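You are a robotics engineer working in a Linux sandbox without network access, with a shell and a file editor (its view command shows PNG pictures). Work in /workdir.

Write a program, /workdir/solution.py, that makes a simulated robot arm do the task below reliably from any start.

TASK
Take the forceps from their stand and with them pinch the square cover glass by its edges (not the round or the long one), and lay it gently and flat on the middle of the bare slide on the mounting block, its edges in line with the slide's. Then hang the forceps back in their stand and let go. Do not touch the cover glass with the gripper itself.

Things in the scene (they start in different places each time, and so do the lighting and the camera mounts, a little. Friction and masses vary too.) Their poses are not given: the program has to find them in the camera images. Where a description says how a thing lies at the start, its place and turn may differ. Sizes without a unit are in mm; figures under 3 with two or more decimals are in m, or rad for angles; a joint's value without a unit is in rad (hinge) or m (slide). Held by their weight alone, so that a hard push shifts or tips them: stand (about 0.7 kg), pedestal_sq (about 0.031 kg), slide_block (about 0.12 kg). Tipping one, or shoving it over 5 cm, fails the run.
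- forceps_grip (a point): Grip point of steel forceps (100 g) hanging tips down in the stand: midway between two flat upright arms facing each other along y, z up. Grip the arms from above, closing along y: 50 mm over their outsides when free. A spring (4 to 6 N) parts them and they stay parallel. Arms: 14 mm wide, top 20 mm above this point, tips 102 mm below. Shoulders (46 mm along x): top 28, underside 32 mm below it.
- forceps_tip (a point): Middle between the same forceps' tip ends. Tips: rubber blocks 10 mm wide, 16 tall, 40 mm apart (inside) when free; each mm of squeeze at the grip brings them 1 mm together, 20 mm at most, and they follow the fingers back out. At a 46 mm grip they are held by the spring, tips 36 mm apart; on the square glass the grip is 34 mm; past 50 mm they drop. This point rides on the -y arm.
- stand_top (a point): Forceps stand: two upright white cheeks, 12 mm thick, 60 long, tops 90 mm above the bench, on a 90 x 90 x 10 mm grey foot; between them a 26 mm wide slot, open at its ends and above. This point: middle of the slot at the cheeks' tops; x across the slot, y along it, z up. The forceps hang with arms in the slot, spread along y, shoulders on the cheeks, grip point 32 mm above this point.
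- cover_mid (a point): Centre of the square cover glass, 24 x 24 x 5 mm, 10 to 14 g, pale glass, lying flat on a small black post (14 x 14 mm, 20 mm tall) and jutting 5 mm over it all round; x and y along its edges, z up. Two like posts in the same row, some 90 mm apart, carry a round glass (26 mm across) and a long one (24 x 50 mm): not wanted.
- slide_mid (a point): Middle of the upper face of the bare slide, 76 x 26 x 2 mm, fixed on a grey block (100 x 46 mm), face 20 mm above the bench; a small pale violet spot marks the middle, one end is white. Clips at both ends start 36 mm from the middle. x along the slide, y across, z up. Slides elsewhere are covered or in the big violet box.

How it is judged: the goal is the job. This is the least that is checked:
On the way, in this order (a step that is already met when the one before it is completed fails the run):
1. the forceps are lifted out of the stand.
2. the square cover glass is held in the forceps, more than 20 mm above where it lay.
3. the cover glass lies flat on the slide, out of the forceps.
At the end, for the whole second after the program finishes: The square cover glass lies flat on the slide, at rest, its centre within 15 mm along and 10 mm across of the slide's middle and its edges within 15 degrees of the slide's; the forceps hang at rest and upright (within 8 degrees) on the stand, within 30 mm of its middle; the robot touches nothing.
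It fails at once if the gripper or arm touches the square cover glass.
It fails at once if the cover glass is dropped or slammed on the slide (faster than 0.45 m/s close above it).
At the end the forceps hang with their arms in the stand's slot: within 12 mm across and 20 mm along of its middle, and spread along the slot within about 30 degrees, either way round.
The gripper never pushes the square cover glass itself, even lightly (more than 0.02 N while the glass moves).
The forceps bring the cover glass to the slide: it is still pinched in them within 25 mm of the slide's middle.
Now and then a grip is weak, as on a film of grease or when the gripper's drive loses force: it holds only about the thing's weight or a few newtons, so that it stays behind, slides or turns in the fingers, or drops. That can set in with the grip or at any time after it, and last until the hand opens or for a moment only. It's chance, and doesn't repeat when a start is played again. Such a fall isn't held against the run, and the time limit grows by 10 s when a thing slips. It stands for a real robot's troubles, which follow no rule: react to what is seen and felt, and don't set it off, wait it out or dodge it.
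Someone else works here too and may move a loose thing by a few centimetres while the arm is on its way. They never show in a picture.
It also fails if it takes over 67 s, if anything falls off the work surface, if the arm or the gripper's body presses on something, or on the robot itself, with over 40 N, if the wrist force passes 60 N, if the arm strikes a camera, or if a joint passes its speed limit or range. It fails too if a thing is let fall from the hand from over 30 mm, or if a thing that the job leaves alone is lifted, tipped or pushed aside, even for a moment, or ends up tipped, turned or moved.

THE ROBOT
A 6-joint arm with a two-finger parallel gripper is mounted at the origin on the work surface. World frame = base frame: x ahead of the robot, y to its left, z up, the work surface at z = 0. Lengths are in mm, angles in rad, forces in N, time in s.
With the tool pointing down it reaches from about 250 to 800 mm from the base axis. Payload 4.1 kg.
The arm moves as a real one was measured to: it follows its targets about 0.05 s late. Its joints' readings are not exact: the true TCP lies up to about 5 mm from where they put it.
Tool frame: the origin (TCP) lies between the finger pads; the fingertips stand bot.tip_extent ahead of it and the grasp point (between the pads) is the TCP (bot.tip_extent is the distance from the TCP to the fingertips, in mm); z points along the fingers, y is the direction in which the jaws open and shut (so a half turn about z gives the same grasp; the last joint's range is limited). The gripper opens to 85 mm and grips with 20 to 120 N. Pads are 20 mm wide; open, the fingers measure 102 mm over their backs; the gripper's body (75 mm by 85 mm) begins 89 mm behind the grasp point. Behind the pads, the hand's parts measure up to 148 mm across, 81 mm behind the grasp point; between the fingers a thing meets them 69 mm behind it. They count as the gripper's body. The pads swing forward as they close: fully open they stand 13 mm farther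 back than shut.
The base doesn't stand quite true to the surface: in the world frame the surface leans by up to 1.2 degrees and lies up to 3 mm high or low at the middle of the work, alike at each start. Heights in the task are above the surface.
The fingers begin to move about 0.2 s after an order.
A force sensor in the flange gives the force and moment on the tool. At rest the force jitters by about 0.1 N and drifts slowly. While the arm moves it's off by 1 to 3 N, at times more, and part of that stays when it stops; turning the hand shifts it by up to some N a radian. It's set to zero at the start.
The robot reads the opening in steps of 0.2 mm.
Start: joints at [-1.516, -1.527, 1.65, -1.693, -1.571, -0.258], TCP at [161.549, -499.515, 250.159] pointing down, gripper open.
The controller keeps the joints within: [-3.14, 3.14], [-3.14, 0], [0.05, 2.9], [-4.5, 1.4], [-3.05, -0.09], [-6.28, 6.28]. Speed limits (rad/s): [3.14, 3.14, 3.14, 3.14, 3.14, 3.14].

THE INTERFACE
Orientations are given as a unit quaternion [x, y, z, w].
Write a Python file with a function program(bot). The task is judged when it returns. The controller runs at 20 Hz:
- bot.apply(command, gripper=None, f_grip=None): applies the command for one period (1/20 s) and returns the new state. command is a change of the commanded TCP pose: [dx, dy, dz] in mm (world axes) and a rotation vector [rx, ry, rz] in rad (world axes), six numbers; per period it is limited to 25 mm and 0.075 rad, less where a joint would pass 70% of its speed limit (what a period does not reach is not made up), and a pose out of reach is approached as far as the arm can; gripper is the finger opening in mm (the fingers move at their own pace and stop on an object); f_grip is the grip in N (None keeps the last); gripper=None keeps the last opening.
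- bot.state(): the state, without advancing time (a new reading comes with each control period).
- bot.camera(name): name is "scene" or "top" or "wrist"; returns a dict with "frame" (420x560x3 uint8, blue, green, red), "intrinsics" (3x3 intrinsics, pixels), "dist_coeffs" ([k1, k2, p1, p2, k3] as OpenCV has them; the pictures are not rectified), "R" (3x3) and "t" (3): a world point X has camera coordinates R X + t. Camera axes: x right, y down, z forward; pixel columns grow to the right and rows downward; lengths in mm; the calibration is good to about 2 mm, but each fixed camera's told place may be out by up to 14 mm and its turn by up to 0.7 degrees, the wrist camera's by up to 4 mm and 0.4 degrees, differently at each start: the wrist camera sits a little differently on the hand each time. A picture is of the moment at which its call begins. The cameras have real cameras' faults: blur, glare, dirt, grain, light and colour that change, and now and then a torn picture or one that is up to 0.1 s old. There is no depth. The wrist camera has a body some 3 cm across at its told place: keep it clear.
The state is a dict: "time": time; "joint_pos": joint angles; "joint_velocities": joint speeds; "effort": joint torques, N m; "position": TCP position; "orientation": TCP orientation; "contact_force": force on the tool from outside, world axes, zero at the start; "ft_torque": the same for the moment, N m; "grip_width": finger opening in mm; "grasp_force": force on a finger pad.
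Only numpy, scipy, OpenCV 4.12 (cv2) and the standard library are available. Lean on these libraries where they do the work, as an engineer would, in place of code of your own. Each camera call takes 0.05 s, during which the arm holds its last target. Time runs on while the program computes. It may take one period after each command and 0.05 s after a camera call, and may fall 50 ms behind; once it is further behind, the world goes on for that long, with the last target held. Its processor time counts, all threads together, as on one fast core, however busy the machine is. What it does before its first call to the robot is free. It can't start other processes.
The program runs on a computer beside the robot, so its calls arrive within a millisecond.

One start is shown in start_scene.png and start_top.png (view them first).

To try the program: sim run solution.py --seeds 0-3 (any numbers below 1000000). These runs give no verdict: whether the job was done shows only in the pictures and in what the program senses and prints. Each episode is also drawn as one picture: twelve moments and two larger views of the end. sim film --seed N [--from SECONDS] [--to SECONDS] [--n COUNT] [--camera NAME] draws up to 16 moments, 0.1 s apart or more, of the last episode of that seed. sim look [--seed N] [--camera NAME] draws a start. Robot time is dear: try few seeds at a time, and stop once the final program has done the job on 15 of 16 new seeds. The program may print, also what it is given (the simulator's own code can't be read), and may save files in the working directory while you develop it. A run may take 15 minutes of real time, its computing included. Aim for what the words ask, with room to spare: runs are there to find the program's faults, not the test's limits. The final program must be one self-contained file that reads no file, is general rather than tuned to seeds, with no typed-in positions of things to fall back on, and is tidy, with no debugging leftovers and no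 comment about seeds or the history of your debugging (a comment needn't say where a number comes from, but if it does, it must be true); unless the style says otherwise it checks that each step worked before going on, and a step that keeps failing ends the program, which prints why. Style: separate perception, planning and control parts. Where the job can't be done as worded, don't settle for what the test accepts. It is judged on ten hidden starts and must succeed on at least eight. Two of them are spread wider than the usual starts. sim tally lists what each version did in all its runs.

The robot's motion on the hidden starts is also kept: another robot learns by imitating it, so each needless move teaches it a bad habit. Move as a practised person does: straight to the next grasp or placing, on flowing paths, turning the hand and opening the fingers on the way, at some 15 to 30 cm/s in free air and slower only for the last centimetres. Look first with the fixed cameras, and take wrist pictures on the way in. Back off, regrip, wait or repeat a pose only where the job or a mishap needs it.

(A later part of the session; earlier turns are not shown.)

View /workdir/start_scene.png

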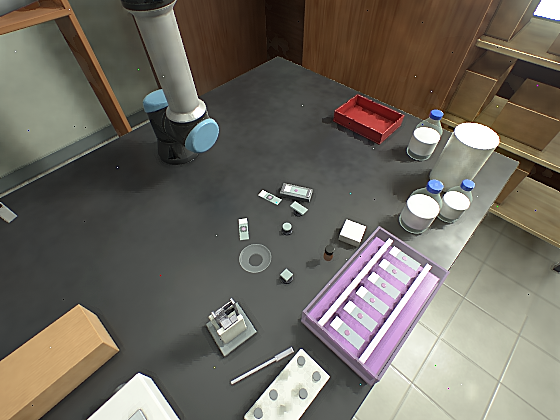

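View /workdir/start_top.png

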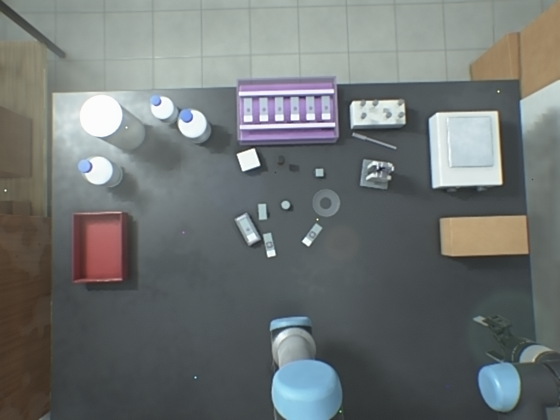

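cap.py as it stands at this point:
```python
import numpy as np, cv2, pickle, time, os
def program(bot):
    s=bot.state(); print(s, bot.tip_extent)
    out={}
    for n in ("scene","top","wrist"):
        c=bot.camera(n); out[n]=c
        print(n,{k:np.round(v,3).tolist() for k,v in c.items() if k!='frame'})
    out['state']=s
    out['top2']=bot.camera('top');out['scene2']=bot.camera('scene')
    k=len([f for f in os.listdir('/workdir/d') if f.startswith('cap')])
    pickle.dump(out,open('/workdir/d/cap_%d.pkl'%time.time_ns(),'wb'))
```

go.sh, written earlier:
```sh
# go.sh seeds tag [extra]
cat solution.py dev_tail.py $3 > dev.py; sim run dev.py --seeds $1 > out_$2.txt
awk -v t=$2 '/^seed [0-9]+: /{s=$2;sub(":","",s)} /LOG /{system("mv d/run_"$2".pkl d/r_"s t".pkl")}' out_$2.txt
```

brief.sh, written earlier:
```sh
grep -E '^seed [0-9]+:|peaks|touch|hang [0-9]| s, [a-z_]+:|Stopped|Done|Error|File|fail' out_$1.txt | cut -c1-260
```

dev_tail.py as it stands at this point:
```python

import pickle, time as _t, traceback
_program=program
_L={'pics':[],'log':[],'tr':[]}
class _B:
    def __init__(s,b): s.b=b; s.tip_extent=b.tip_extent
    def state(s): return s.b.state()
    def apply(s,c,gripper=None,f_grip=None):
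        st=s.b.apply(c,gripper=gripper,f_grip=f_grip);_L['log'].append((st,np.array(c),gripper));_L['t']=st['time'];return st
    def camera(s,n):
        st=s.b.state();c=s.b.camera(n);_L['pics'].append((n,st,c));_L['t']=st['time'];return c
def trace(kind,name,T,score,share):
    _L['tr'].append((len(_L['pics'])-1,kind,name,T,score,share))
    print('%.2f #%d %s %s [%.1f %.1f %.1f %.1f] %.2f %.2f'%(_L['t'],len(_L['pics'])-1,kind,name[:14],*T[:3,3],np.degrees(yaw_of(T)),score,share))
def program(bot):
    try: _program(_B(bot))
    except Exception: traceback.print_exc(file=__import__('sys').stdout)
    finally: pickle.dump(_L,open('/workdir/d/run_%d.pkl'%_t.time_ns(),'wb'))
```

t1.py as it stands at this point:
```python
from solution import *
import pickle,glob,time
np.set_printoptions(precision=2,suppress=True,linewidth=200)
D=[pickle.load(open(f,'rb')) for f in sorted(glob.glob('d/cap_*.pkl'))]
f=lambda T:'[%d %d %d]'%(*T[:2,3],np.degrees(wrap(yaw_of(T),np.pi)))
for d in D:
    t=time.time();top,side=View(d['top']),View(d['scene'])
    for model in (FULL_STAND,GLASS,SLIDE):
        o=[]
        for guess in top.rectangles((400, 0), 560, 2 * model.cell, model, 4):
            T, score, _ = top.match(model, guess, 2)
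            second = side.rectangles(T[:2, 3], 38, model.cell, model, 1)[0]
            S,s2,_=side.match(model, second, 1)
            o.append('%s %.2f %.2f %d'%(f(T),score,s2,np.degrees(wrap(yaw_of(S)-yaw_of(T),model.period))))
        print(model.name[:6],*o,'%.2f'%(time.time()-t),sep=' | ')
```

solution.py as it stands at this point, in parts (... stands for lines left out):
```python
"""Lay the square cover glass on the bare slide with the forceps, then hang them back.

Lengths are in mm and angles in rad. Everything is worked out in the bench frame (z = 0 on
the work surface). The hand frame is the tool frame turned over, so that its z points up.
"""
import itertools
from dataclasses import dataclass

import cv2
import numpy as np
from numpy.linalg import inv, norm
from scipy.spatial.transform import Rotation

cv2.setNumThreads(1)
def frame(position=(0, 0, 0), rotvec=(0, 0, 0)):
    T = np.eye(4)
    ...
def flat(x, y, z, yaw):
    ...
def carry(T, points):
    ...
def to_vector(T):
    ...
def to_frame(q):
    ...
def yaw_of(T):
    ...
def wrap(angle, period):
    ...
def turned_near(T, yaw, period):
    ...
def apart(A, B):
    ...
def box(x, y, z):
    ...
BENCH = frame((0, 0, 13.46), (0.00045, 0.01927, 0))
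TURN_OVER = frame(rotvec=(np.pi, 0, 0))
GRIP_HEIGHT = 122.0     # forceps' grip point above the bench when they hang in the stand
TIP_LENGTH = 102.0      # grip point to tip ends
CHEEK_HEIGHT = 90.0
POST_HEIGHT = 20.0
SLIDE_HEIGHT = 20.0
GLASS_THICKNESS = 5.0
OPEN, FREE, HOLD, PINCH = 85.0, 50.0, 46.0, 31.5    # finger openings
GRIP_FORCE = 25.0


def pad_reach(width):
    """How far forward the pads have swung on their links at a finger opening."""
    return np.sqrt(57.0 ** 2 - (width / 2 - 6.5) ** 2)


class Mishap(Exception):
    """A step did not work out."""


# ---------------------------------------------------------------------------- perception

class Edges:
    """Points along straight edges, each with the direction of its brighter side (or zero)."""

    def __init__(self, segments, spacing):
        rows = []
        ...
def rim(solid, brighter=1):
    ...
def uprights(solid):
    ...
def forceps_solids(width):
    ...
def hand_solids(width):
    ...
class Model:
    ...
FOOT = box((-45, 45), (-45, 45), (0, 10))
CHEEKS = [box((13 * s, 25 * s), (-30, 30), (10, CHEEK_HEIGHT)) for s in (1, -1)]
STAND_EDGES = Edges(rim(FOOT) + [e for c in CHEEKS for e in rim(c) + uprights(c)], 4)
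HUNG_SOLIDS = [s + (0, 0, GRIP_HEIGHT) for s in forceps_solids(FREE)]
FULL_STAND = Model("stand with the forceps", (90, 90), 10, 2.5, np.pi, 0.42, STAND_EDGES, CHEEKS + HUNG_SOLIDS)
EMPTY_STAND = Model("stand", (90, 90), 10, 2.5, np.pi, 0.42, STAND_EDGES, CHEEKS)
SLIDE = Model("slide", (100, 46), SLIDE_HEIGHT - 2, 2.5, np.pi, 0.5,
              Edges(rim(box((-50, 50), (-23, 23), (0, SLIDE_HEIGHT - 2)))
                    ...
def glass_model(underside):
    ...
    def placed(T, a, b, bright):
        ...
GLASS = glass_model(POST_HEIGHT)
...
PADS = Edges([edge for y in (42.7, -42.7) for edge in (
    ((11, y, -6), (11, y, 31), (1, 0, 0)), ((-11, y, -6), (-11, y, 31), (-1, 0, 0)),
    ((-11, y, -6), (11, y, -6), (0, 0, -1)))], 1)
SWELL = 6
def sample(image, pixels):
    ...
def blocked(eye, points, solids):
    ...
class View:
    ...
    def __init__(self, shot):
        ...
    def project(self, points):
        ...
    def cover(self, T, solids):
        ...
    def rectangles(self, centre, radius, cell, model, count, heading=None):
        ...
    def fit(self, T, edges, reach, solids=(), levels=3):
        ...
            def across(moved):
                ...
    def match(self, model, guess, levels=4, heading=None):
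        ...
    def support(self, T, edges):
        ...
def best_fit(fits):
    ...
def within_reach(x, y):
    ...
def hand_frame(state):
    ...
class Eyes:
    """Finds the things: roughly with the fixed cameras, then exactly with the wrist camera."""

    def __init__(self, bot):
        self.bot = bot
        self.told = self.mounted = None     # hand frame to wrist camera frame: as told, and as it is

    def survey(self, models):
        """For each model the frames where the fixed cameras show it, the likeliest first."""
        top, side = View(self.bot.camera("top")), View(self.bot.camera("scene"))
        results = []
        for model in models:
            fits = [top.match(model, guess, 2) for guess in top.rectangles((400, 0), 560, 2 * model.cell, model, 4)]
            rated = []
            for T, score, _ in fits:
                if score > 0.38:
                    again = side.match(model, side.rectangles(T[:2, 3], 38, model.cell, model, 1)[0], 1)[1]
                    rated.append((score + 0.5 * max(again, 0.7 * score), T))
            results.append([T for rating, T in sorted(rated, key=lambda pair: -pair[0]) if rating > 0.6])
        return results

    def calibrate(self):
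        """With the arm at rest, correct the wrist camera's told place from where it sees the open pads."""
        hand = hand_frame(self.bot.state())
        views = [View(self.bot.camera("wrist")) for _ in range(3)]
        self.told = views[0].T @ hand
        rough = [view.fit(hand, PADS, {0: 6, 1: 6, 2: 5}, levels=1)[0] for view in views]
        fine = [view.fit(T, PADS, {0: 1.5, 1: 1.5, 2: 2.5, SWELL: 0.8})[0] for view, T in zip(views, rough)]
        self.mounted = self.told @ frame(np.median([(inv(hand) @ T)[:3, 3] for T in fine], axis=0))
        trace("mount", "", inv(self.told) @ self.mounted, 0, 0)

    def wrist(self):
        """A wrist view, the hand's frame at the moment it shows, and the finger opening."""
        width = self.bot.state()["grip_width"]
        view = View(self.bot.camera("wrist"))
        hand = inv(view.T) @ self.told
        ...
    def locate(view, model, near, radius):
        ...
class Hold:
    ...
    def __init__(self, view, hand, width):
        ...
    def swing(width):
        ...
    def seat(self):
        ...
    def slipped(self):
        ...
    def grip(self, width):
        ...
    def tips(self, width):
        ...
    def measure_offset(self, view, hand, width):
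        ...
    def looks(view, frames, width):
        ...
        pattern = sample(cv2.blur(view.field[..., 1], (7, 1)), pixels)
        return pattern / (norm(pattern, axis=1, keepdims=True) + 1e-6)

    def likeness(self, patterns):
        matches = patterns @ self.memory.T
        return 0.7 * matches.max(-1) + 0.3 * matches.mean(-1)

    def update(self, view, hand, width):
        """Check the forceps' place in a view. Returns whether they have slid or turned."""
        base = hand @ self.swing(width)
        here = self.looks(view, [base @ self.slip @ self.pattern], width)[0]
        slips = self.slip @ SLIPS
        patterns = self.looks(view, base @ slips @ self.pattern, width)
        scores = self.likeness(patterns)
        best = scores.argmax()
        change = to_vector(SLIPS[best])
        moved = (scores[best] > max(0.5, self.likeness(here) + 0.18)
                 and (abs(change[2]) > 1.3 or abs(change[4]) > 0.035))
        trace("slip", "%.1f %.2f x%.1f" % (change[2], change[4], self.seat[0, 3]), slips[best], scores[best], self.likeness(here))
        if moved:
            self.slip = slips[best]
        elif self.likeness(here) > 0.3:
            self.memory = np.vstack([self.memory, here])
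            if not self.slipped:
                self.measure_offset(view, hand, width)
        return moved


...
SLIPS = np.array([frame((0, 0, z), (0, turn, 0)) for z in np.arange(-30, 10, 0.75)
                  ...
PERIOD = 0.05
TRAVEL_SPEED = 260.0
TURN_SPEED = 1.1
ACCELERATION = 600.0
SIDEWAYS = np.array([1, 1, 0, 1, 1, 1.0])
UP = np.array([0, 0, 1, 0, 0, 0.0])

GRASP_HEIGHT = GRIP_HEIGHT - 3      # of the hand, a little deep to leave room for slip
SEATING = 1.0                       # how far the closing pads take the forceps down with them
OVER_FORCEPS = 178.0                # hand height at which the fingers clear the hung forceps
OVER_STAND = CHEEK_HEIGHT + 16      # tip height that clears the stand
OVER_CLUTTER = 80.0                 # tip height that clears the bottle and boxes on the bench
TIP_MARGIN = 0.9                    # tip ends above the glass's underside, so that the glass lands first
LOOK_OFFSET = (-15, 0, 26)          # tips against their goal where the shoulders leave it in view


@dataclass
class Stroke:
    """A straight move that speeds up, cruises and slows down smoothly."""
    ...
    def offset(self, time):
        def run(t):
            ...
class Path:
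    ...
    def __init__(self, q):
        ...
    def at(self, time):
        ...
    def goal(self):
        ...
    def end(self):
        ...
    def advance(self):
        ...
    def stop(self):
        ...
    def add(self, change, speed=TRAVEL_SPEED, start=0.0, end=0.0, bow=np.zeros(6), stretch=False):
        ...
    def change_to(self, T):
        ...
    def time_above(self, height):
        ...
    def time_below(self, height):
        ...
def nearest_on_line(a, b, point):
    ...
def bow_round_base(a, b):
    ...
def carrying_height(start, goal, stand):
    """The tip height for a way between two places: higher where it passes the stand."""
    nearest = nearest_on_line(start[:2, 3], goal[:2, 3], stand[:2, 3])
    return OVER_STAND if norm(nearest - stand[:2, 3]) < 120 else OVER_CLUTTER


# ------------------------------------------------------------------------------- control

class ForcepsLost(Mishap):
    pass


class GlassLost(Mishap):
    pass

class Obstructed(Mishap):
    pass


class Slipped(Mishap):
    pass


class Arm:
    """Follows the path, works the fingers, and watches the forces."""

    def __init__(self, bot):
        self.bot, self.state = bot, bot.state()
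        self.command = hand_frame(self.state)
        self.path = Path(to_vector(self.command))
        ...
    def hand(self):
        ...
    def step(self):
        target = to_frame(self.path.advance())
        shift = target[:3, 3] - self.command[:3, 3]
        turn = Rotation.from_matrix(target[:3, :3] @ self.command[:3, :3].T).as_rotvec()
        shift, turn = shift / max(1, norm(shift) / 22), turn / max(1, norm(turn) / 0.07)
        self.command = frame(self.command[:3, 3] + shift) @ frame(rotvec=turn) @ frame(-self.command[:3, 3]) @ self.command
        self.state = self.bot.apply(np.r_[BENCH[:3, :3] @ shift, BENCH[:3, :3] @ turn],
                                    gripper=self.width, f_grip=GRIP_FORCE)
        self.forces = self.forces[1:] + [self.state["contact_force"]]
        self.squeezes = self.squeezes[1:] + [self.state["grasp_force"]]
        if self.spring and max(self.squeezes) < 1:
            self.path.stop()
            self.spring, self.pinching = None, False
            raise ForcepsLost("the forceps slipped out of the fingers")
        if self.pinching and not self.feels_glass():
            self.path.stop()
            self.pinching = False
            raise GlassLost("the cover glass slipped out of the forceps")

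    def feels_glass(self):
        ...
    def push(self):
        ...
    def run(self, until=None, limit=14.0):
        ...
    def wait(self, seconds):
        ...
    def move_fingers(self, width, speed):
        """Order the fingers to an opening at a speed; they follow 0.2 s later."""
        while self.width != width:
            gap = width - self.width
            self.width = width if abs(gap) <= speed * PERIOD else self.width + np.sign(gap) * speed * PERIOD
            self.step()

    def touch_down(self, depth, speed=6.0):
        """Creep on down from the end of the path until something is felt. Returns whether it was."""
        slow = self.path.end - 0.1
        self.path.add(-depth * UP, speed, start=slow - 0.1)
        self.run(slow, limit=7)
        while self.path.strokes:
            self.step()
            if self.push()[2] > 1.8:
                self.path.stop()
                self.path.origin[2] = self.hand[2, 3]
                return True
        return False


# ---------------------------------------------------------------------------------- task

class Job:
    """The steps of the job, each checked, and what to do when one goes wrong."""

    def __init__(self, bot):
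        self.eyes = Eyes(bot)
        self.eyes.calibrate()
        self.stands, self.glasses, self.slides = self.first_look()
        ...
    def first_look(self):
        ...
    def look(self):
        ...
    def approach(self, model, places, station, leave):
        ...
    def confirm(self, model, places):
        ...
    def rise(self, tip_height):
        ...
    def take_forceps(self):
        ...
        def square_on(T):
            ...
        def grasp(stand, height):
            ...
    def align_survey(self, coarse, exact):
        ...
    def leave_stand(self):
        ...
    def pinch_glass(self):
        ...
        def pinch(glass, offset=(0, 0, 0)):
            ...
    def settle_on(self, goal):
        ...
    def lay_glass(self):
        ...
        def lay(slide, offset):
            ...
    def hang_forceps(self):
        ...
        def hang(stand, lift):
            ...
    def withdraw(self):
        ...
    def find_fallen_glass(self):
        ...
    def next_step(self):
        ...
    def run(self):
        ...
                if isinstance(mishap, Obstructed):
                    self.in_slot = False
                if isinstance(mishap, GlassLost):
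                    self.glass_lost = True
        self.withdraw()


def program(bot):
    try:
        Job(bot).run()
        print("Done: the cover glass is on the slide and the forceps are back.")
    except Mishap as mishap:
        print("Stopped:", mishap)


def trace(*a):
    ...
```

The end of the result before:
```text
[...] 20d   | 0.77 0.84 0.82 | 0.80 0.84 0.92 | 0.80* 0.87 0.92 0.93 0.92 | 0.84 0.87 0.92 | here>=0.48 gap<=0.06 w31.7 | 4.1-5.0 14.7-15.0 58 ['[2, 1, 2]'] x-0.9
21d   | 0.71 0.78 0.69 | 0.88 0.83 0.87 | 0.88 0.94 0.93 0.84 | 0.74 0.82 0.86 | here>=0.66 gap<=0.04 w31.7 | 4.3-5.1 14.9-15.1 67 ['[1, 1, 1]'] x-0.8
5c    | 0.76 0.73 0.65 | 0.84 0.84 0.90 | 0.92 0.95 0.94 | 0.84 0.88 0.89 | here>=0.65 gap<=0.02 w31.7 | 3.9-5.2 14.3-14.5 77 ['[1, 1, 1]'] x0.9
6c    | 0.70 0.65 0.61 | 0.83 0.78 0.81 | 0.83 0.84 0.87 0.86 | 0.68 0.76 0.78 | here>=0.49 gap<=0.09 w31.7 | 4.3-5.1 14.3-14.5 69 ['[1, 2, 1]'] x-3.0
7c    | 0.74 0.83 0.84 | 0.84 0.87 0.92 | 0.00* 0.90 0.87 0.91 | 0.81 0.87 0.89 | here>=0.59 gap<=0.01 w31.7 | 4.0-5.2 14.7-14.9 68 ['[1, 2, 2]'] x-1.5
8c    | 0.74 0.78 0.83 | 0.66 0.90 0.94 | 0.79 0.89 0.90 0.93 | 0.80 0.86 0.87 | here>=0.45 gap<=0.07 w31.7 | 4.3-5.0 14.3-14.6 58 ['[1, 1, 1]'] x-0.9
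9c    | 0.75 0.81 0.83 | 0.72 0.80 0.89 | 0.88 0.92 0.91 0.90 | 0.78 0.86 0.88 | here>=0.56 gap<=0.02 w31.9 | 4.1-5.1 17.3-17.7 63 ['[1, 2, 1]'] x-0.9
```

```bash
cd /workdir; python3 - <<'E'
import re
s=open('solution.py').read()
def rep(a,b,n=1):
    global s
    assert a in s,a
    s=s.replace(a,b) if n==0 else s.replace(a,b,n)
def cut(a,b,new):
    global s
    i=s.index(a);j=s.index(b,i) if b else len(s);s=s[:i]+new+s[j:]
s=re.sub(r'\n +trace\(.*','',s)
cut("    def survey(self","    def calibrate",'''    def survey(self, models):
        """For each model the frames where the fixed cameras show it, the likeliest first."""
        top, side = View(self.bot.camera("top")), View(self.bot.camera("scene"))
        results = []
        for model in models:
            rated = self.candidates(top, side, model)
            if not any(rating > 0.78 for rating, _ in rated):
                rated += [(rating, T) for rating, T in self.candidates(side, top, model)
                          if all(apart(T, known) > 40 for _, known in rated)]
            results.append([T for _, T in sorted(rated, key=lambda pair: -pair[0])])
        return results

    @staticmethod
    def candidates(view, other, model):
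        """Rated frames of a model anywhere in reach, found in one view and checked in the other."""
        rated = []
        for guess in view.rectangles((400, 0), 560, 2 * model.cell, model, 4):
            T, score, share = view.match(model, guess, 2)
            if score > 0.42 and share > 0.3:
                again = other.match(model, other.rectangles(T[:2, 3], 38, model.cell, model, 1)[0], 1)[1]
                rated.append((score + 0.5 * max(again, 0.7 * score), T))
        return rated

''')
rep('''    def update(self, view''','''    def shows(self, view, pattern):
        """Whether a view shows the released forceps at, or right beside, a frame."""
        frames = [pattern @ frame((x, 0, 0)) for x in np.arange(-4, 4.1, 0.5)]
        return self.likeness(self.looks(view, frames, FREE)).max() > 0.25

    def update(self, view''')
cut("    def touch_down","# ---------------------------------------------------------------------------------- task",'''    def relax(self):
        """Let the forceps spring open while still holding them."""
        self.pinching = False
        if self.width < HOLD:
            self.move_fingers(37.0, 28)
            self.width = HOLD
            self.wait(0.25)

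    def touch_down(self, depth, speed):
        """Creep on down from the end of the path until something is felt. Returns whether it was."""
        slow = self.path.end - 0.1
        self.path.add(-depth * UP, speed, start=slow - 0.1)
        self.run(slow, limit=7)
        while self.path.strokes:
            self.step()
            if self.push()[2] > 1.8:
                self.path.stop()
                self.path.origin[2] = self.hand[2, 3]
                return True
        return False


''')
cut("class Job:",None,'''class Job:
    """The steps of the job, each checked, and what to do when one goes wrong."""

    def __init__(self, bot):
        self.eyes = Eyes(bot)
        self.eyes.calibrate()
        self.stands, self.glasses, self.slides = self.first_look()     # candidate frames, best first
        self.aligned = False
        self.post = self.glasses[0]
        self.glass_model = GLASS
        self.arm = Arm(bot)
        self.path = self.arm.path
        self.hold = None
        self.in_slot = False
        self.glass_lost = False
        self.empty_pinches = 0
        self.laid = False

    def first_look(self):
        models = (FULL_STAND, GLASS, SLIDE)
        found = [[] for _ in models]
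        for _ in range(3):
            found = [old or new for old, new in zip(found, self.eyes.survey(models))]
            if all(found):
                return found
        raise Failure("the fixed cameras do not show the " + next(m.name for m, f in zip(models, found) if not f))

    def align_survey(self, coarse, exact):
        """Take the fixed camera's error, as found at the stand, out of the other first estimates."""
        if not self.aligned and apart(coarse, exact) < 32:
            shift = frame(exact[:3, 3] - coarse[:3, 3])
            self.glasses, self.slides = [shift @ T for T in self.glasses], [shift @ T for T in self.slides]
        self.aligned = True

    def look(self):
        """A wrist view without what the hand hides; also checks the forceps for slip."""
        view, hand, width = self.eyes.wrist()
        if self.hold:
            if self.hold.update(view, hand, width):
                raise Slipped("the forceps slid in the fingers")
            view.cover(hand @ self.hold.grip(width), forceps_solids(width))
        if self.arm.pinching:
            view.cover(hand @ self.hold.tips(width), [box((-14, 14), (-12, 12), (-1, 4))])
        view.cover(hand, hand_solids(width))
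        return view

    def approach(self, model, places, station, leave):
        """Travel towards a thing, homing in on it with wrist pictures on the way.

        places lists where it may be, and is updated; station gives the hand's frame, short of the
        thing, for a frame of the thing. The way starts once the hand is above the height leave.
        Returns, with the hand still moving, the time at which it will be over the thing.
        """
        path = self.path
        change = path.change_to(station(places[0])) * SIDEWAYS
        bow = bow_round_base(path.goal[:2], (path.goal + change)[:2])
        arrival = path.add(change, start=path.time_above(leave), bow=bow)
        sighted = False
        for lead in (0.8, 0.25) + (0,) * 7:
            self.arm.run(max(arrival - lead, path.clock + 2 * PERIOD))
            found = self.eyes.locate(self.look(), model, places[0], 85)
            if found is None:
                if path.clock > arrival + 0.2 and not sighted:
                    break
                continue
            steady = sighted and apart(found, places[0]) < 4
            places[0], sighted = found, True
            change = path.change_to(station(found))
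            arrival = path.add(change * SIDEWAYS, end=arrival, stretch=True)
            if abs(change[2]) > 1:
                path.add(change * UP, 120, end=arrival + 0.25)
            if steady:
                return arrival
        if not sighted:
            places.append(places.pop(0))
        raise Mishap("the wrist camera does not show the " + model.name + " clearly")

    def confirm(self, model, places):
        """A last look at a thing, from close by."""
        found = self.eyes.locate(self.look(), model, places[0], 60)
        if found is not None:
            moved, places[0] = apart(found, places[0]), found
            if moved > 5:
                raise Mishap("the " + model.name + " has been moved")

    def rise(self, tip_height):
        """Start lifting the forceps' tips to a height; returns the hand's height there."""
        height = tip_height - self.hold.tips(self.arm.width)[2, 3]
        if height > self.path.goal[2]:
            self.path.add((height - self.path.goal[2]) * UP, 200)
        return height

    def set_off(self, goal, tip_height=0.0):
        """Start lifting the forceps for the way to a goal; returns the hand's height for leaving."""
        here, stand = self.arm.hand, self.stands[0]
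        tip_height = max(tip_height, carrying_height(here, goal, stand))
        height = self.rise(tip_height)
        return height - 9 if apart(here, stand) < 130 else height - tip_height + LEAVING_HEIGHT

    def settle_on(self, goal):
        """From the looking place, move in over the goal and down on to it."""
        change, start = self.path.change_to(goal), self.path.end - 0.25
        over = self.path.add(change * SIDEWAYS, 80, start=start)
        self.path.add(change * UP, 55, start=start, end=over + 0.2)

    def take_forceps(self):
        arm, path, coarse = self.arm, self.path, self.stands[0]
        heading = yaw_of(turned_near(coarse, np.arctan2(coarse[1, 3], coarse[0, 3]), np.pi))

        def grasp(stand, height):
            return turned_near(stand, heading, np.pi) @ frame((0, 0, height))

        arm.width = OPEN
        if path.goal[2] < OVER_FORCEPS - 1:
            heading = yaw_of(turned_near(coarse, path.goal[5], np.pi))
            arm.wait(0.25)
            path.add((OVER_FORCEPS - path.goal[2]) * UP)
        self.approach(FULL_STAND, self.stands, lambda stand: grasp(stand, OVER_FORCEPS), OVER_FORCEPS - 15)
        self.align_survey(coarse, self.stands[0])
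        path.add(path.change_to(grasp(self.stands[0], GRASP_HEIGHT)), 120, start=path.end - 0.25)
        arm.run(path.time_below(OVER_FORCEPS - 8))
        self.confirm(FULL_STAND, self.stands)
        path.add(path.change_to(grasp(self.stands[0], GRASP_HEIGHT)), end=path.end, stretch=True)
        arm.run(path.end - 0.4)
        arm.width = 60.0
        arm.run(path.end - 0.25)
        arm.move_fingers(HOLD, 70)
        arm.wait(0.3)
        if not 2 < arm.squeezes[-1] < 12:
            raise Mishap("the fingers did not close on the forceps")
        arm.spring = arm.squeezes[-1]
        self.hold, self.in_slot = Hold(*self.eyes.wrist()), True

    def pinch_glass(self):
        arm, path, model = self.arm, self.path, self.glass_model
        heading = yaw_of(turned_near(self.glasses[0], path.goal[5], np.pi / 2))
        tip_height = max(model.height - GLASS_THICKNESS - 1.5 * self.empty_pinches, 0) + TIP_MARGIN

        def pinch(glass, offset=(0, 0, 0)):
            tips = turned_near(glass, heading, np.pi / 2) @ frame((0, 0, tip_height))
            return tips @ frame(offset) @ inv(self.hold.tips(PINCH))

        arm.relax()
        leave = self.set_off(self.glasses[0])
        if self.in_slot:
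            arm.run(path.time_above(leave - 30))
            self.look()
            self.in_slot = False
        self.approach(model, self.glasses, lambda glass: pinch(glass, LOOK_OFFSET), leave)
        arm.run(path.end - 0.25)
        self.confirm(model, self.glasses)
        if model is GLASS:
            self.post = self.glasses[0]
        self.settle_on(pinch(self.glasses[0]))
        arm.run(path.end - 0.1, limit=7)
        self.look()
        arm.move_fingers(PINCH, 45)
        arm.wait(0.3)
        if not arm.feels_glass():
            self.empty_pinches += 1
            raise Mishap("the forceps closed on nothing")
        self.look()
        arm.pinching = True

    def lay_glass(self):
        arm, path = self.arm, self.path
        heading = yaw_of(turned_near(self.slides[0], path.goal[5], np.pi / 2))

        def lay(slide, offset):
            tips = turned_near(slide, heading, np.pi / 2) @ frame((0, 0, SLIDE_HEIGHT + TIP_MARGIN))
            return tips @ frame(offset) @ inv(self.hold.tips(PINCH))

        self.approach(SLIDE, self.slides, lambda slide: lay(slide, LOOK_OFFSET), self.set_off(self.slides[0]))
        arm.run(path.end - 0.25)
        self.confirm(SLIDE, self.slides)
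        doubt = 5.0 if self.hold.slipped else 2.0
        self.settle_on(lay(self.slides[0], (0, 0, doubt)))
        if not arm.touch_down(doubt + 5, 6) and not self.pushed_back():
            raise Mishap("the cover glass did not meet the slide")
        arm.relax()
        if arm.feels_glass():
            arm.pinching = True
            raise Mishap("the forceps did not let go of the cover glass")
        self.laid = True

    def pushed_back(self):
        """Whether the forceps have slid up in the fingers: a touch that a weak grip cannot feel."""
        before = self.hold.slip[2, 3]
        return self.hold.update(*self.eyes.wrist()) and self.hold.slip[2, 3] > before

    def find_fallen_glass(self):
        """Look round where the glass was lost, and note where and on what it lies."""
        arm, path = self.arm, self.path
        arm.wait(0.3)
        if arm.feels_glass():
            arm.pinching, self.glass_lost = True, False
            return
        lost = to_frame(path.goal)
        arm.width = HOLD
        leave = self.set_off(lost, OVER_STAND)
        path.add(path.change_to(lost @ frame((-70, 0, 0))) * SIDEWAYS, start=path.time_above(leave))
        arm.run()
        view = self.look()
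        for underside, near, reach in ((POST_HEIGHT, self.post, 7), (SLIDE_HEIGHT, self.slides[0], 25), (0, lost, 170)):
            model = glass_model(underside)
            found = self.eyes.locate(view, model, near, reach)
            if found is not None and apart(found, near) < reach:
                self.glass_model, self.glasses, self.glass_lost = model, [found], False
                return
        raise Mishap("the fallen cover glass is not in sight")

    def hang_forceps(self):
        arm, path = self.arm, self.path
        heading = yaw_of(turned_near(self.stands[0], path.goal[5], np.pi))
        doubt = 4.0 if self.hold.slipped else 1.5

        def hang(stand, lift):
            return turned_near(stand, heading, np.pi) @ frame((0, 0, GRIP_HEIGHT + lift)) @ inv(self.hold.grip(HOLD))

        arm.relax()
        if not self.in_slot:
            clear = OVER_STAND + TIP_LENGTH - GRIP_HEIGHT
            leave = self.set_off(self.stands[0])
            over = self.approach(EMPTY_STAND, self.stands, lambda stand: hang(stand, clear), leave)
            path.add(path.change_to(hang(self.stands[0], doubt)), 140, start=over - 0.15)
            arm.run(over - 0.05)
            self.confirm(EMPTY_STAND, self.stands)
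            self.in_slot = True
        path.add(path.change_to(hang(self.stands[0], doubt)), 140)
        arm.touch_down(2 * doubt, 10)
        hold, self.hold, arm.spring, self.in_slot = self.hold, None, None, False
        hung = arm.hand @ hold.slip @ hold.pattern
        arm.move_fingers(54.0, 60)
        arm.width = OPEN
        arm.wait(0.2)
        path.add((OVER_FORCEPS - path.goal[2]) * UP, 180)
        arm.run()
        if not hold.shows(self.eyes.wrist()[0], hung):
            print("The wrist camera does not confirm that the forceps hang where they were left.")

    def next_step(self):
        if self.hold is None:
            return None if self.laid else self.take_forceps
        if self.arm.pinching:
            return self.lay_glass
        if self.glass_lost:
            return self.find_fallen_glass
        return self.hang_forceps if self.laid or self.hold.slipped else self.pinch_glass

    def take_stock(self, mishap):
        """Bring what is known of the scene up to date after a mishap."""
        self.path.stop()
        if isinstance(mishap, GlassLost):
            self.glass_lost = True
        elif isinstance(mishap, Obstructed):
            self.in_slot = False
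        elif isinstance(mishap, ForcepsLost):
            if apart(self.arm.hand, self.stands[0]) > 25:
                raise Failure("the forceps fell away from the stand, where they cannot be gripped from above")
            self.hold, self.in_slot, self.arm.width = None, False, OPEN
            self.arm.wait(0.3)

    def run(self):
        failures = Counter()
        while (step := self.next_step()) is not None:
            try:
                step()
            except Mishap as mishap:
                print(f"{self.arm.state['time']:.1f} s, {step.__name__}: {mishap}")
                failures[step] += 1
                if failures[step] >= MAX_TRIES:
                    raise Failure(f"{step.__name__} keeps failing: {mishap}")
                self.take_stock(mishap)


def program(bot):
    try:
        Job(bot).run()
        print("Done: the cover glass is on the slide and the forceps are back in the stand.")
    except Failure as failure:
        print("Stopped:", failure)
''')
cut("class ForcepsLost","class Arm:",'''class Failure(Exception):
    """The job cannot go on."""


class Mishap(Exception):
    """A step did not work out and may be tried again."""


class Obstructed(Mishap):
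    """The hand met something on its way."""


class Slipped(Mishap):
    """The forceps moved in the fingers."""


class ForcepsLost(Mishap):
    """The fingers no longer feel the forceps' spring."""


class GlassLost(Mishap):
    """The fingers no longer feel the glass between the tips."""


''')
rep('''class Mishap(Exception):
    """A step did not work out."""


''','')
rep("class Job:","MAX_TRIES = 6\n\n\nclass Job:")
rep("task\n\nMAX","task\n\nMAX")
rep("import itertools\n","import itertools\nfrom collections import Counter\n")
rep("TIP_MARGIN =","LEAVING_HEIGHT = 45.0               # tip height from which a lift bends into the way onward\nTIP_MARGIN =")
rep('''        self.command = frame(self.command[:3, 3] + shift) @ frame(rotvec=turn) @ frame(-self.command[:3, 3]) @ self.command
''','''        self.command = frame(self.command[:3, 3] + shift, turn) @ frame(-self.command[:3, 3]) @ self.command
''')
open('solution.py','w').write(s)

t=open('dev_tail.py').read()
t=t.replace("def program(bot):",'''_loc=Eyes.locate
def _locate(view,model,near,r):
    m=[];om=view.match
    def mm(*a):
        x=om(*a);m.append(x);return x
    view.match=mm;T=_loc(view,model,near,r);view.match=om;trace('locate',model.name,*m[-1]);return T
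Eyes.locate=staticmethod(_locate)
_up=Hold.update
def _update(s,v,h,w):
    k=s.likeness(s.looks(v,[h@s.swing(w)@s.slip@s.pattern],w)[0]);r=_up(s,v,h,w);trace('slip','%.2f x%.1f'%(to_vector(s.slip)[4],s.seat[0,3]),s.slip,k,k);return r
Hold.update=_update
_sh=Hold.shows
def _shows(s,v,p):
    trace('hang shows','',p,s.likeness(s.looks(v,[p@frame((x,0,0)) for x in np.arange(-4,4.1,.5)],FREE)).max(),s.likeness(s.looks(v,[p@frame((x,0,0)) for x in np.arange(60,68.1,.5)],FREE)).max());return _sh(s,v,p)
Hold.shows=_shows
_td=Arm.touch_down
def _touch(s,d,v):
    r=_td(s,d,v);trace('touch',str(r),s.hand,0,0);return r
Arm.touch_down=_touch
_ji=Job.__init__
def _init(s,b):
    _ji(s,b);_L['job']=None;globals()['JOB']=s;trace('survey',str([len(s.stands),len(s.glasses),len(s.slides)]),s.glasses[0],0,0)
Job.__init__=_init
def inject(g): return g
def program(bot):''').replace("st=s.b.apply(c,gripper=gripper","gripper=inject(gripper);st=s.b.apply(c,gripper=gripper")
open('dev_tail.py','w').write(t)
E
cat > fA.py <<'E'

_s={'n':0}
def inject(g):   # forceps stay behind at first lift; later a brief slide on the way to the glass
    j=JOB;z=j.arm.hand[2,3]
    if _s['n']==0 and j.hold and j.in_slot and z>135: _s['n']=1
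    if _s['n']==1:
        if g==OPEN: _s['n']=2
        else: return 52.
    if _s['n']==2 and j.hold and apart(j.arm.hand,j.stands[0])>60: _s['n']=3;return 50.6
    return g
E
cat > fB.py <<'E'

_s={'n':0}
def inject(g):   # glass dropped in the carry; later a brief slide of the forceps on the way back
    j=JOB
    if _s['n']<3 and j.arm.pinching and apart(j.arm.hand,j.post)>12: _s['n']+=1;return 40.
    if _s['n']<4 and j.laid and j.hold and apart(j.arm.hand,j.slides[0])>60: _s['n']=4;return 50.6
    return g
E
sh go.sh 22-23 e fA.py; sh go.sh 24-25 f fB.py; sh brief.sh e; sh brief.sh f; grep shows out_e.txt out_f.txt
```

```text
seed 22: ran (19.19 s, 0.24 s of it while the program computed)
  peaks (forces smoothed over 0.04 s; joint_speed as a share of its limit): {'wrist_N': 4.89, 'joint_speed': 0.17}
    4.3 s, pinch_glass: the forceps slipped out of the fingers
    12.54 #22 touch True [501.4 305.1 122.9 23.2] 0.00 0.00
    16.89 #25 touch True [508.0 -271.6 119.8 8.0] 0.00 0.00
    Done: the cover glass is on the slide and the forceps are back in the stand.
seed 23: ran (21.63 s, 0.33 s of it while the program computed)
  peaks (forces smoothed over 0.04 s; joint_speed as a share of its limit): {'wrist_N': 5.42, 'joint_speed': 0.24}; upsets: ['slide_block was moved 27 mm at 11.0 s']
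    6.4 s, pinch_glass: the forceps slipped out of the fingers
    14.83 #22 touch True [619.2 -283.2 123.2 -20.1] 0.00 0.00
    19.33 #25 touch True [591.1 329.7 119.6 -20.6] 0.00 0.00
    Done: the cover glass is on the slide and the forceps are back in the stand.
seed 24: ran (19.15 s, 0.35 s of it while the program computed)
  peaks (forces smoothed over 0.04 s; joint_speed as a share of its limit): {'wrist_N': 6.51, 'joint_speed': 0.44}; upsets: ['slide_block was moved 35 mm at 5.7 s']
    8.1 s, lay_glass: the cover glass slipped out of the forceps
    13.40 #24 touch True [508.6 167.3 123.1 -28.7] 0.00 0.00
    16.80 #27 touch True [446.0 -149.0 119.5 0.0] 0.00 0.00
    Done: the cover glass is on the slide and the forceps are back in the stand.
seed 25: ran (20.77 s, 0.23 s of it while the program computed)
  peaks (forces smoothed over 0.04 s; joint_speed as a share of its limit): {'wrist_N': 7.3, 'joint_speed': 0.29}
    9.3 s, lay_glass: the cover glass slipped out of the forceps
    14.53 #24 touch True [456.7 -350.0 123.0 19.3] 0.00 0.00
    18.48 #27 touch True [433.0 124.0 119.8 -6.7] 0.00 0.00
    Done: the cover glass is on the slide and the forceps are back in the stand.
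out_e.txt:    17.84 #26 hang shows  [505.7 -271.9 121.3 8.0] 0.55 0.05
out_e.txt:    20.28 #26 hang shows  [587.5 331.1 121.1 -20.6] 0.41 0.16
out_f.txt:    17.80 #28 hang shows  [444.0 -149.0 121.0 0.0] 0.71 0.27
out_f.txt:    19.43 #28 hang shows  [430.0 124.3 121.4 -6.7] 0.56 0.44
```

```bash
cd /workdir; python3 - <<'E'
s=open('solution.py').read()
s=s.replace(".max() > 0.25",".max() > 0.3")
s=s.replace('''        if not hold.shows(self.eyes.wrist()[0], hung):
            print("The wrist camera does not confirm that the forceps hang where they were left.")
''','''        if self.laid and not hold.shows(self.eyes.wrist()[0], hung):
            raise Failure("the glass is laid, but the wrist camera does not confirm that the forceps hang in the stand")
''')
open('solution.py','w').write(s)
E
cat > fC.py <<'E'

_s={'n':0}
def inject(g):
    j=JOB
    if _s['n']<2 and j.hold and not j.in_slot and apart(j.arm.hand,j.stands[0])>60: _s['n']+=1;return 50.3
    if _s['n']<4 and j.laid and j.hold and apart(j.arm.hand,j.slides[0])>60: _s['n']+=1;return 50.3
    return g
E
sh go.sh 26-27 g fC.py; sh brief.sh g; grep -E 'slip ' out_g.txt | head -40; rm d/cap_*; sim run cap.py --seeds 100-129 | grep -c ran; cat > t1.py <<'E'
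from solution import *
import pickle,glob,time
D=[pickle.load(open(f,'rb')) for f in sorted(glob.glob('d/cap_*.pkl'))]
ims=[]
for k,d in enumerate(D):
    top,side=View(d['top']),View(d['scene']);o=''
    for m in (FULL_STAND,GLASS,SLIDE):
        r=sorted(Eyes.candidates(top,side,m),key=lambda p:-p[0]);o+=' | '+' '.join('%.2f'%a for a,_ in r).ljust(15)
    class B:
        def camera(s,n): return d[n]
    t=time.time();R=Eyes(B()).survey((FULL_STAND,GLASS,SLIDE));print(k,o,'%.2f'%(time.time()-t),[r[0][:2,3].round().tolist() for r in R])
    im=cv2.resize(d['top']['frame'],None,fx=1.3,fy=1.3)
    for r,c,l in zip(R,((0,0,255),(0,255,0),(255,0,255)),(45,20,50)):
        p=(top.project(carry(r[0],np.array([(0,0,20),(l,0,20.)])))*1.3).astype(int);cv2.circle(im,tuple(p[0]),11,c,1);cv2.line(im,tuple(p[0]),tuple(p[1]),c)
    ims.append(im[150:390,175:555])
cv2.imwrite('a.png',np.vstack([np.hstack(ims[i:i+5]) for i in range(0,30,5)]))
E
python3 t1.py
```

View /workdir/a.png

```text
seed 26: ran (17.38 s, 0.28 s of it while the program computed)
  peaks (forces smoothed over 0.04 s; joint_speed as a share of its limit): {'wrist_N': 7.33, 'joint_speed': 0.25}
    11.28 #18 touch True [566.7 -128.2 123.3 -23.7] 0.00 0.00
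    15.08 #21 touch True [449.2 281.3 119.5 10.4] 0.00 0.00
    Done: the cover glass is on the slide and the forceps are back in the stand.
seed 27: ran (16.09 s, 0.34 s of it while the program computed)
  peaks (forces smoothed over 0.04 s; joint_speed as a share of its limit): {'wrist_N': 5.02, 'joint_speed': 0.39}; upsets: ['slide_block was moved 32 mm at 5.9 s']
    10.29 #17 touch True [606.9 132.5 123.1 -20.8] 0.00 0.00
    13.74 #20 touch True [661.5 -195.6 119.3 -9.3] 0.00 0.00
    Done: the cover glass is on the slide and the forceps are back in the stand.
    5.88 #10 slip 0.00 x-1.0 [0.0 0.0 0.0 0.0] 0.66 0.66
    6.58 #11 slip 0.00 x-1.1 [0.0 0.0 0.0 0.0] 0.82 0.82
    7.18 #12 slip 0.00 x-1.1 [0.0 0.0 0.0 0.0] 0.92 0.92
    7.48 #13 slip 0.00 x-1.1 [0.0 0.0 0.0 0.0] 0.94 0.94
    8.03 #14 slip 0.00 x-1.1 [0.0 0.0 0.0 0.0] 0.85 0.85
    8.73 #15 slip 0.00 x-1.1 [0.0 0.0 0.0 0.0] 0.66 0.66
    9.58 #16 slip 0.00 x-1.1 [0.0 0.0 0.0 0.0] 0.57 0.57
    10.18 #17 slip 0.00 x-1.1 [0.0 0.0 0.0 0.0] 0.63 0.63
    10.48 #18 slip 0.00 x-1.1 [0.0 0.0 0.0 0.0] 0.78 0.78
    13.28 #19 slip 0.00 x-1.1 [0.0 0.0 0.0 0.0] 0.48 0.48
    13.88 #20 slip 0.00 x-1.1 [0.0 0.0 0.0 0.0] 0.82 0.82
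    14.13 #21 slip 0.00 x-1.1 [0.0 0.0 0.0 0.0] 0.79 0.79
    4.89 #9 slip 0.00 x-0.1 [0.0 0.0 0.0 0.0] 0.70 0.70
    5.54 #10 slip 0.00 x1.7 [0.0 0.0 0.0 0.0] 0.65 0.65
    6.14 #11 slip 0.00 x1.4 [0.0 0.0 0.0 0.0] 0.67 0.67
    6.44 #12 slip 0.00 x1.3 [0.0 0.0 0.0 0.0] 0.89 0.89
    6.99 #13 slip 0.00 x1.3 [0.0 0.0 0.0 0.0] 0.75 0.75
    7.69 #14 slip 0.00 x1.3 [0.0 0.0 0.0 0.0] 0.52 0.52
    8.59 #15 slip 0.00 x1.2 [0.0 0.0 0.0 0.0] 0.83 0.83
    9.19 #16 slip 0.00 x1.1 [0.0 0.0 0.0 0.0] 0.80 0.80
    9.49 #17 slip 0.00 x0.2 [0.0 0.0 0.0 0.0] 0.87 0.87
    11.94 #18 slip 0.00 x1.1 [0.0 0.0 0.0 0.0] 0.70 0.70
    12.54 #19 slip 0.00 x1.1 [0.0 0.0 0.0 0.0] 0.75 0.75
    12.79 #20 slip 0.00 x1.1 [0.0 0.0 0.0 0.0] 0.73 0.73
30
0  | 1.03            | 0.90            | 1.07            0.24 [[591.0, -241.0], [589.0, 136.0], [409.0, 127.0]]
1  | 0.89            | 0.72            | 1.12            0.29 [[442.0, 349.0], [574.0, 99.0], [566.0, -243.0]]
2  | 0.95            | 0.78            | 1.13 0.60 0.59  0.36 [[454.0, 283.0], [524.0, 29.0], [506.0, -213.0]]
3  | 1.03            | 0.80            | 1.04 0.71 0.62 0.60 0.32 [[392.0, -276.0], [472.0, 107.0], [665.0, 222.0]]
4  | 0.95 0.62       | 0.76            | 1.17 0.70       0.36 [[556.0, 268.0], [643.0, 80.0], [485.0, -158.0]]
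5  | 1.03 0.57       | 0.78            | 1.02            0.26 [[550.0, -254.0], [642.0, 198.0], [537.0, 235.0]]
6  | 1.00            | 0.79            | 1.15            0.26 [[498.0, 236.0], [620.0, 126.0], [584.0, -369.0]]
7  | 0.86            | 0.79            | 1.08            0.25 [[463.0, 272.0], [532.0, -109.0], [444.0, -209.0]]
8  | 1.04            | 0.79            | 1.09 0.63       0.30 [[581.0, -219.0], [441.0, -57.0], [390.0, 305.0]]
9  | 1.02            | 0.84            | 1.14            0.27 [[649.0, 238.0], [470.0, -136.0], [562.0, -259.0]]
10  | 1.05 0.59 0.58  | 0.69            | 0.95 0.66 0.65  0.39 [[491.0, -295.0], [653.0, 46.0], [568.0, 359.0]]
11  | 1.03            | 0.81            | 1.13            0.26 [[414.0, 134.0], [649.0, 51.0], [520.0, -411.0]]
12  | 0.96            | 0.80            | 1.03 0.63       0.28 [[525.0, 309.0], [519.0, -62.0], [449.0, -259.0]]
13  | 1.10            | 0.87 0.69       | 1.09            0.27 [[474.0, 110.0], [616.0, -16.0], [533.0, -249.0]]
14  | 0.97            | 0.81            | 1.00            0.26 [[488.0, -209.0], [567.0, 207.0], [564.0, 345.0]]
15  | 1.05 0.60       | 0.84            | 1.18 0.65       0.30 [[491.0, -277.0], [448.0, -25.0], [510.0, 162.0]]
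16  | 1.02            | 0.79            | 1.15 0.66       0.28 [[413.0, 362.0], [506.0, 191.0], [441.0, -336.0]]
17  | 0.96            | 0.85            | 1.18 0.62       0.29 [[504.0, 264.0], [414.0, -160.0], [489.0, -251.0]]
18  | 0.97            | 0.91            | 0.99 0.59       0.29 [[452.0, -266.0], [540.0, -172.0], [441.0, 361.0]]
19  | 0.96            | 0.72 0.65       | 1.16 0.64       0.39 [[505.0, 256.0], [470.0, 33.0], [571.0, -323.0]]
20  | 0.96            | 0.72            | 1.15            0.36 [[587.0, 302.0], [651.0, -76.0], [539.0, -271.0]]
21  | 1.02            | 0.84            | 1.09            0.27 [[427.0, 280.0], [479.0, -49.0], [622.0, -225.0]]
22  | 1.02            | 0.78            | 1.06            0.26 [[372.0, -320.0], [427.0, 78.0], [528.0, 127.0]]
23  | 0.96 0.58       | 0.80            | 1.15            0.28 [[602.0, 117.0], [582.0, -74.0], [472.0, -354.0]]
24  | 1.03            | 0.79            | 1.04 0.66       0.30 [[471.0, -206.0], [629.0, -7.0], [669.0, 160.0]]
25  | 1.00            | 0.83            | 1.11 0.59       0.29 [[609.0, 276.0], [656.0, -127.0], [456.0, -132.0]]
26  | 0.97            | 0.79 0.63       | 1.10            0.27 [[481.0, 261.0], [497.0, -26.0], [533.0, -315.0]]
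27  | 1.07            | 0.75            | 1.10            0.36 [[497.0, 172.0], [451.0, 73.0], [508.0, -200.0]]
28  | 1.01            | 0.76            | 1.01            0.36 [[508.0, -125.0], [475.0, 135.0], [562.0, 301.0]]
29  | 1.00            | 0.84            | 0.93 0.60       0.30 [[466.0, -227.0], [564.0, 31.0], [409.0, 180.0]]
```

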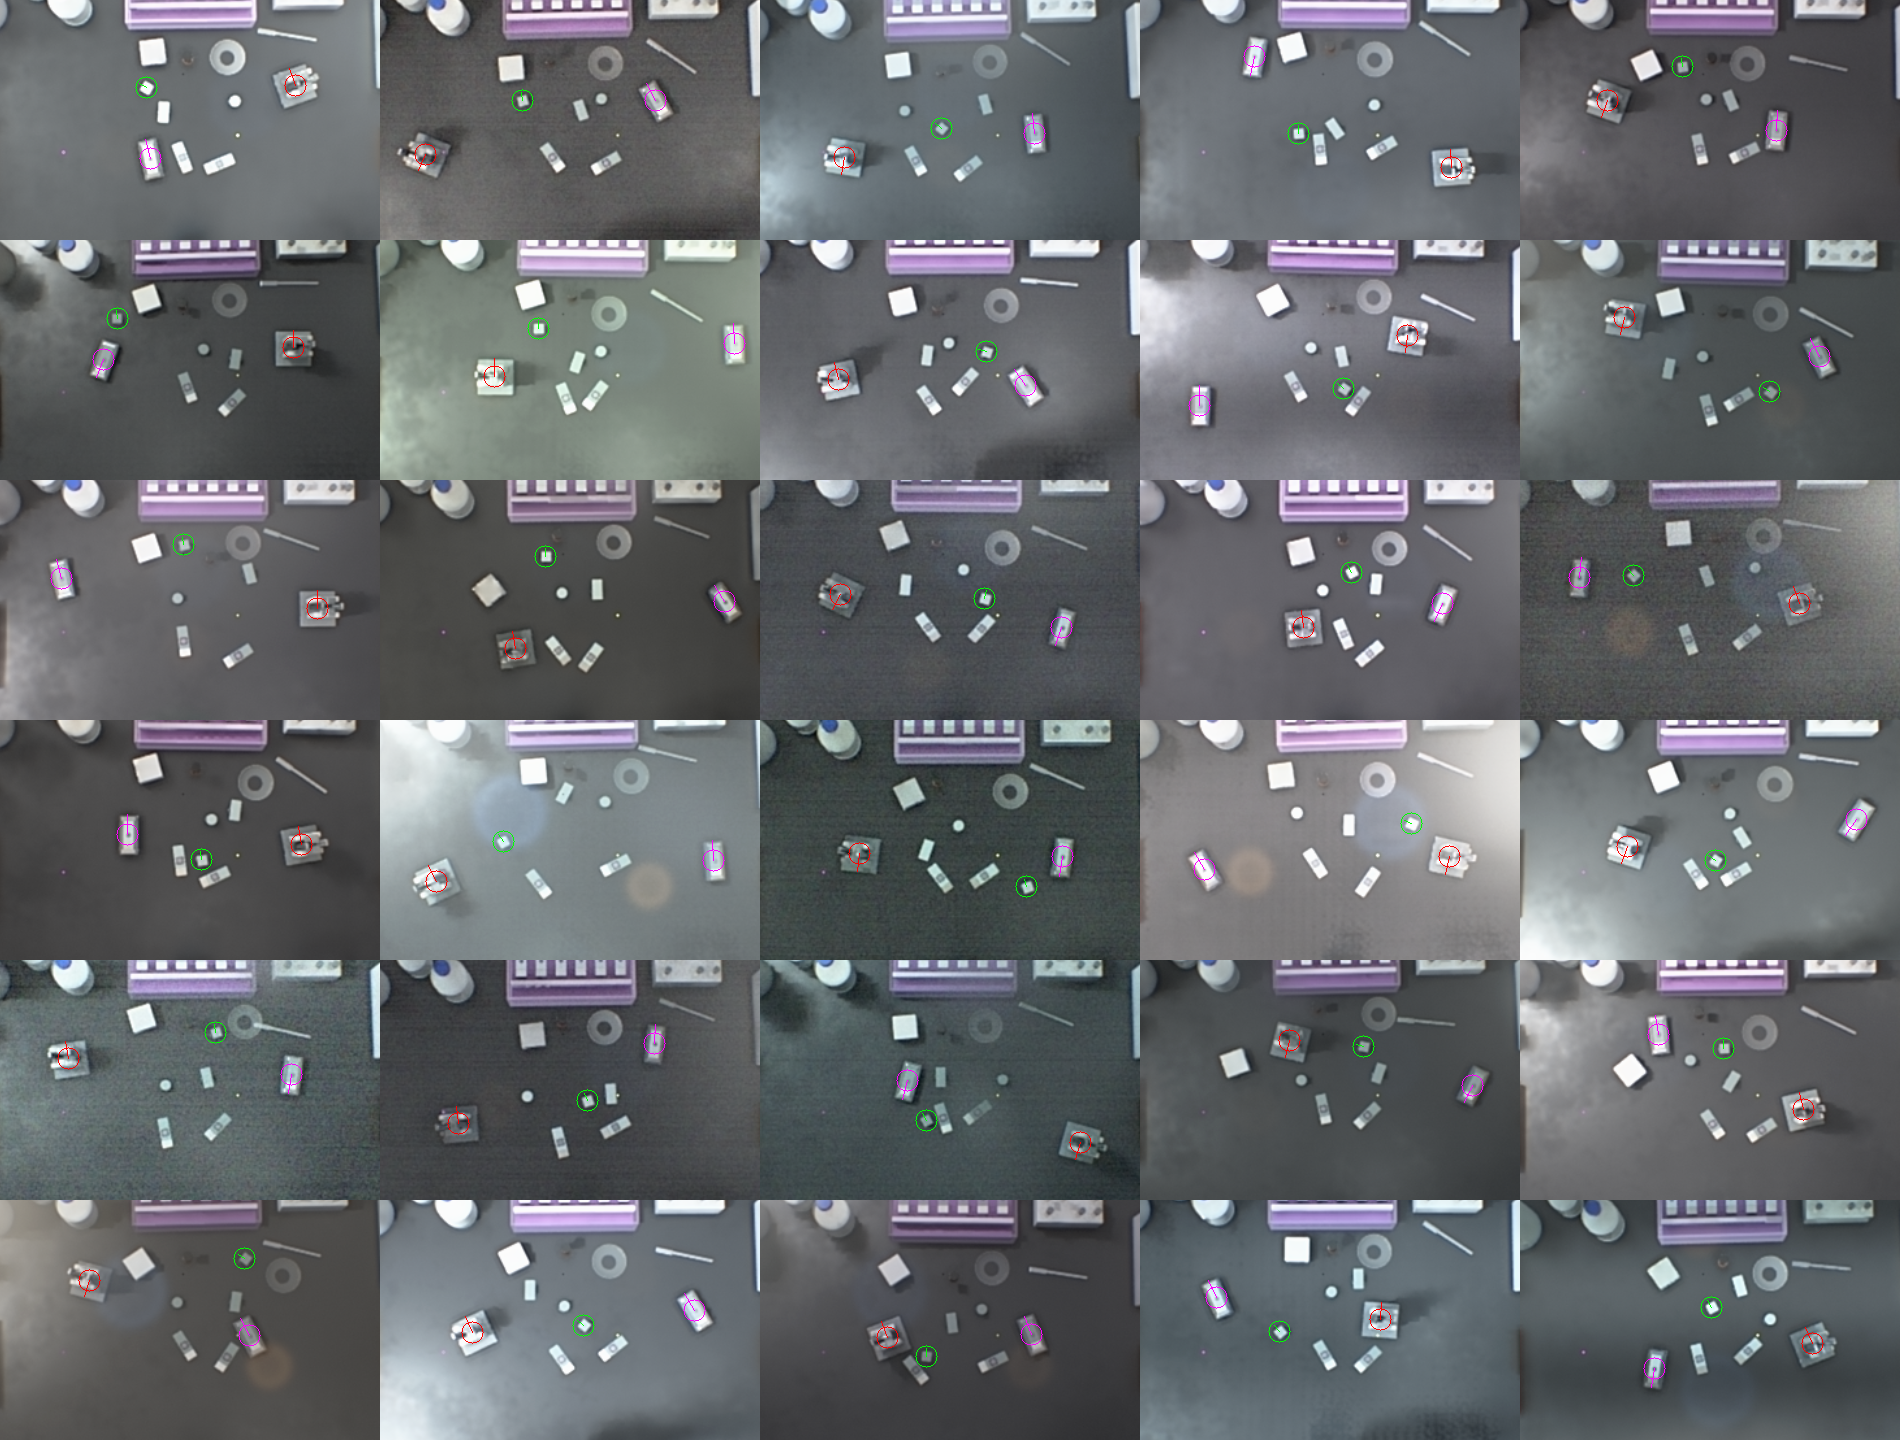

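```bash
cd /workdir; sed -i 's/if score > 0.42 and share > 0.3/if score > 0.38 and share > 0.3/' solution.py; python3 - <<'E'
import pickle
L=pickle.load(open('d/r_26g.pkl','rb'))['log']
i=[k for k,l in enumerate(L) if l[2]==50.3][0];print([(round(l[0]['grip_width'],1),round(l[0]['grasp_force'],1)) for l in L[i:i+10]])
E
sed -i 's/50.3/51.2/; s/<2 and/<1 and/; s/<4 and/<2 and/' fC.py; sed -i 's/return 51.2/return 53./' fC.py; sh go.sh 28-29 h fC.py; sh brief.sh h; grep -E 'slip ' out_h.txt | awk '$9!="0.0"' | head -20
```

```text
[(46.0, 4.6), (46.0, 4.6), (46.0, 4.6), (46.0, 4.6), (50.1, 4.0), (50.3, 4.0), (46.5, 4.6), (46.0, 4.6), (46.0, 4.6), (46.0, 4.6)]
seed 28: ran (26.51 s, 0.21 s of it while the program computed)
  peaks (forces smoothed over 0.04 s; joint_speed as a share of its limit): {'wrist_N': 6.33, 'joint_speed': 0.34}
    7.0 s, pinch_glass: the forceps slid in the fingers
    9.91 #15 touch True [445.1 334.4 125.9 -24.9] 0.00 0.00
    19.11 #29 touch True [493.3 -263.8 122.9 31.3] 0.00 0.00
    21.8 s, hang_forceps: the forceps slid in the fingers
    24.21 #33 touch True [445.4 334.1 126.4 -24.8] 0.00 0.00
    Done: the cover glass is on the slide and the forceps are back in the stand.
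seed 29: ran (17.24 s, 0.24 s of it while the program computed)
  peaks (forces smoothed over 0.04 s; joint_speed as a share of its limit): {'wrist_N': 13.63, 'joint_speed': 0.25}
    10.69 #19 touch True [574.4 -190.1 126.9 -8.4] 0.00 0.00
    12.6 s, hang_forceps: the forceps slid in the fingers
    14.99 #23 touch True [393.8 173.6 132.9 -11.6] 0.00 0.00
    Done: the cover glass is on the slide and the forceps are back in the stand.
    6.01 #9 slip 0.00 x0.4 [0.0 0.0 0.0 0.0] 0.85 0.85
    7.01 #10 slip 0.00 x0.4 [0.0 0.0 -6.8 0.0] 0.05 0.05
    7.26 #11 slip 0.00 x0.4 [0.0 0.0 -6.8 0.0] 0.55 0.55
    7.86 #12 slip 0.00 x0.4 [0.0 0.0 -6.8 0.0] 0.77 0.77
    8.16 #13 slip 0.00 x0.4 [0.0 0.0 -6.8 0.0] 0.74 0.74
    8.46 #14 slip 0.00 x0.4 [0.0 0.0 -6.8 0.0] 0.89 0.89
    8.71 #15 slip 0.00 x0.4 [0.0 0.0 -6.8 0.0] 0.92 0.92
    12.66 #20 slip 0.00 x0.1 [0.0 0.0 0.0 0.0] 0.76 0.76
    13.66 #21 slip 0.00 x-0.2 [0.0 0.0 0.0 0.0] 0.58 0.58
    14.26 #22 slip 0.00 x-0.3 [0.0 0.0 0.0 0.0] 0.69 0.69
    14.56 #23 slip 0.00 x-0.4 [0.0 0.0 0.0 0.0] 0.79 0.79
    15.11 #24 slip 0.00 x-0.3 [0.0 0.0 0.0 0.0] 0.60 0.60
    15.81 #25 slip 0.00 x-0.2 [0.0 0.0 0.0 0.0] 0.40 0.40
    17.31 #26 slip 0.00 x-0.2 [0.0 0.0 0.0 0.0] 0.68 0.68
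    17.91 #27 slip 0.00 x-0.2 [0.0 0.0 0.0 0.0] 0.70 0.70
    18.21 #28 slip 0.00 x-0.1 [0.0 0.0 0.0 0.0] 0.80 0.80
    18.26 #29 slip 0.00 x-0.0 [0.0 0.0 0.0 0.0] 0.80 0.80
    21.81 #30 slip 0.00 x-0.0 [0.0 0.0 -8.2 0.0] 0.06 0.06
    22.06 #31 slip 0.00 x-0.0 [0.0 0.0 -8.2 0.0] 0.63 0.63
    22.66 #32 slip 0.00 x-0.0 [0.0 0.0 -8.2 0.0] 0.66 0.66
```

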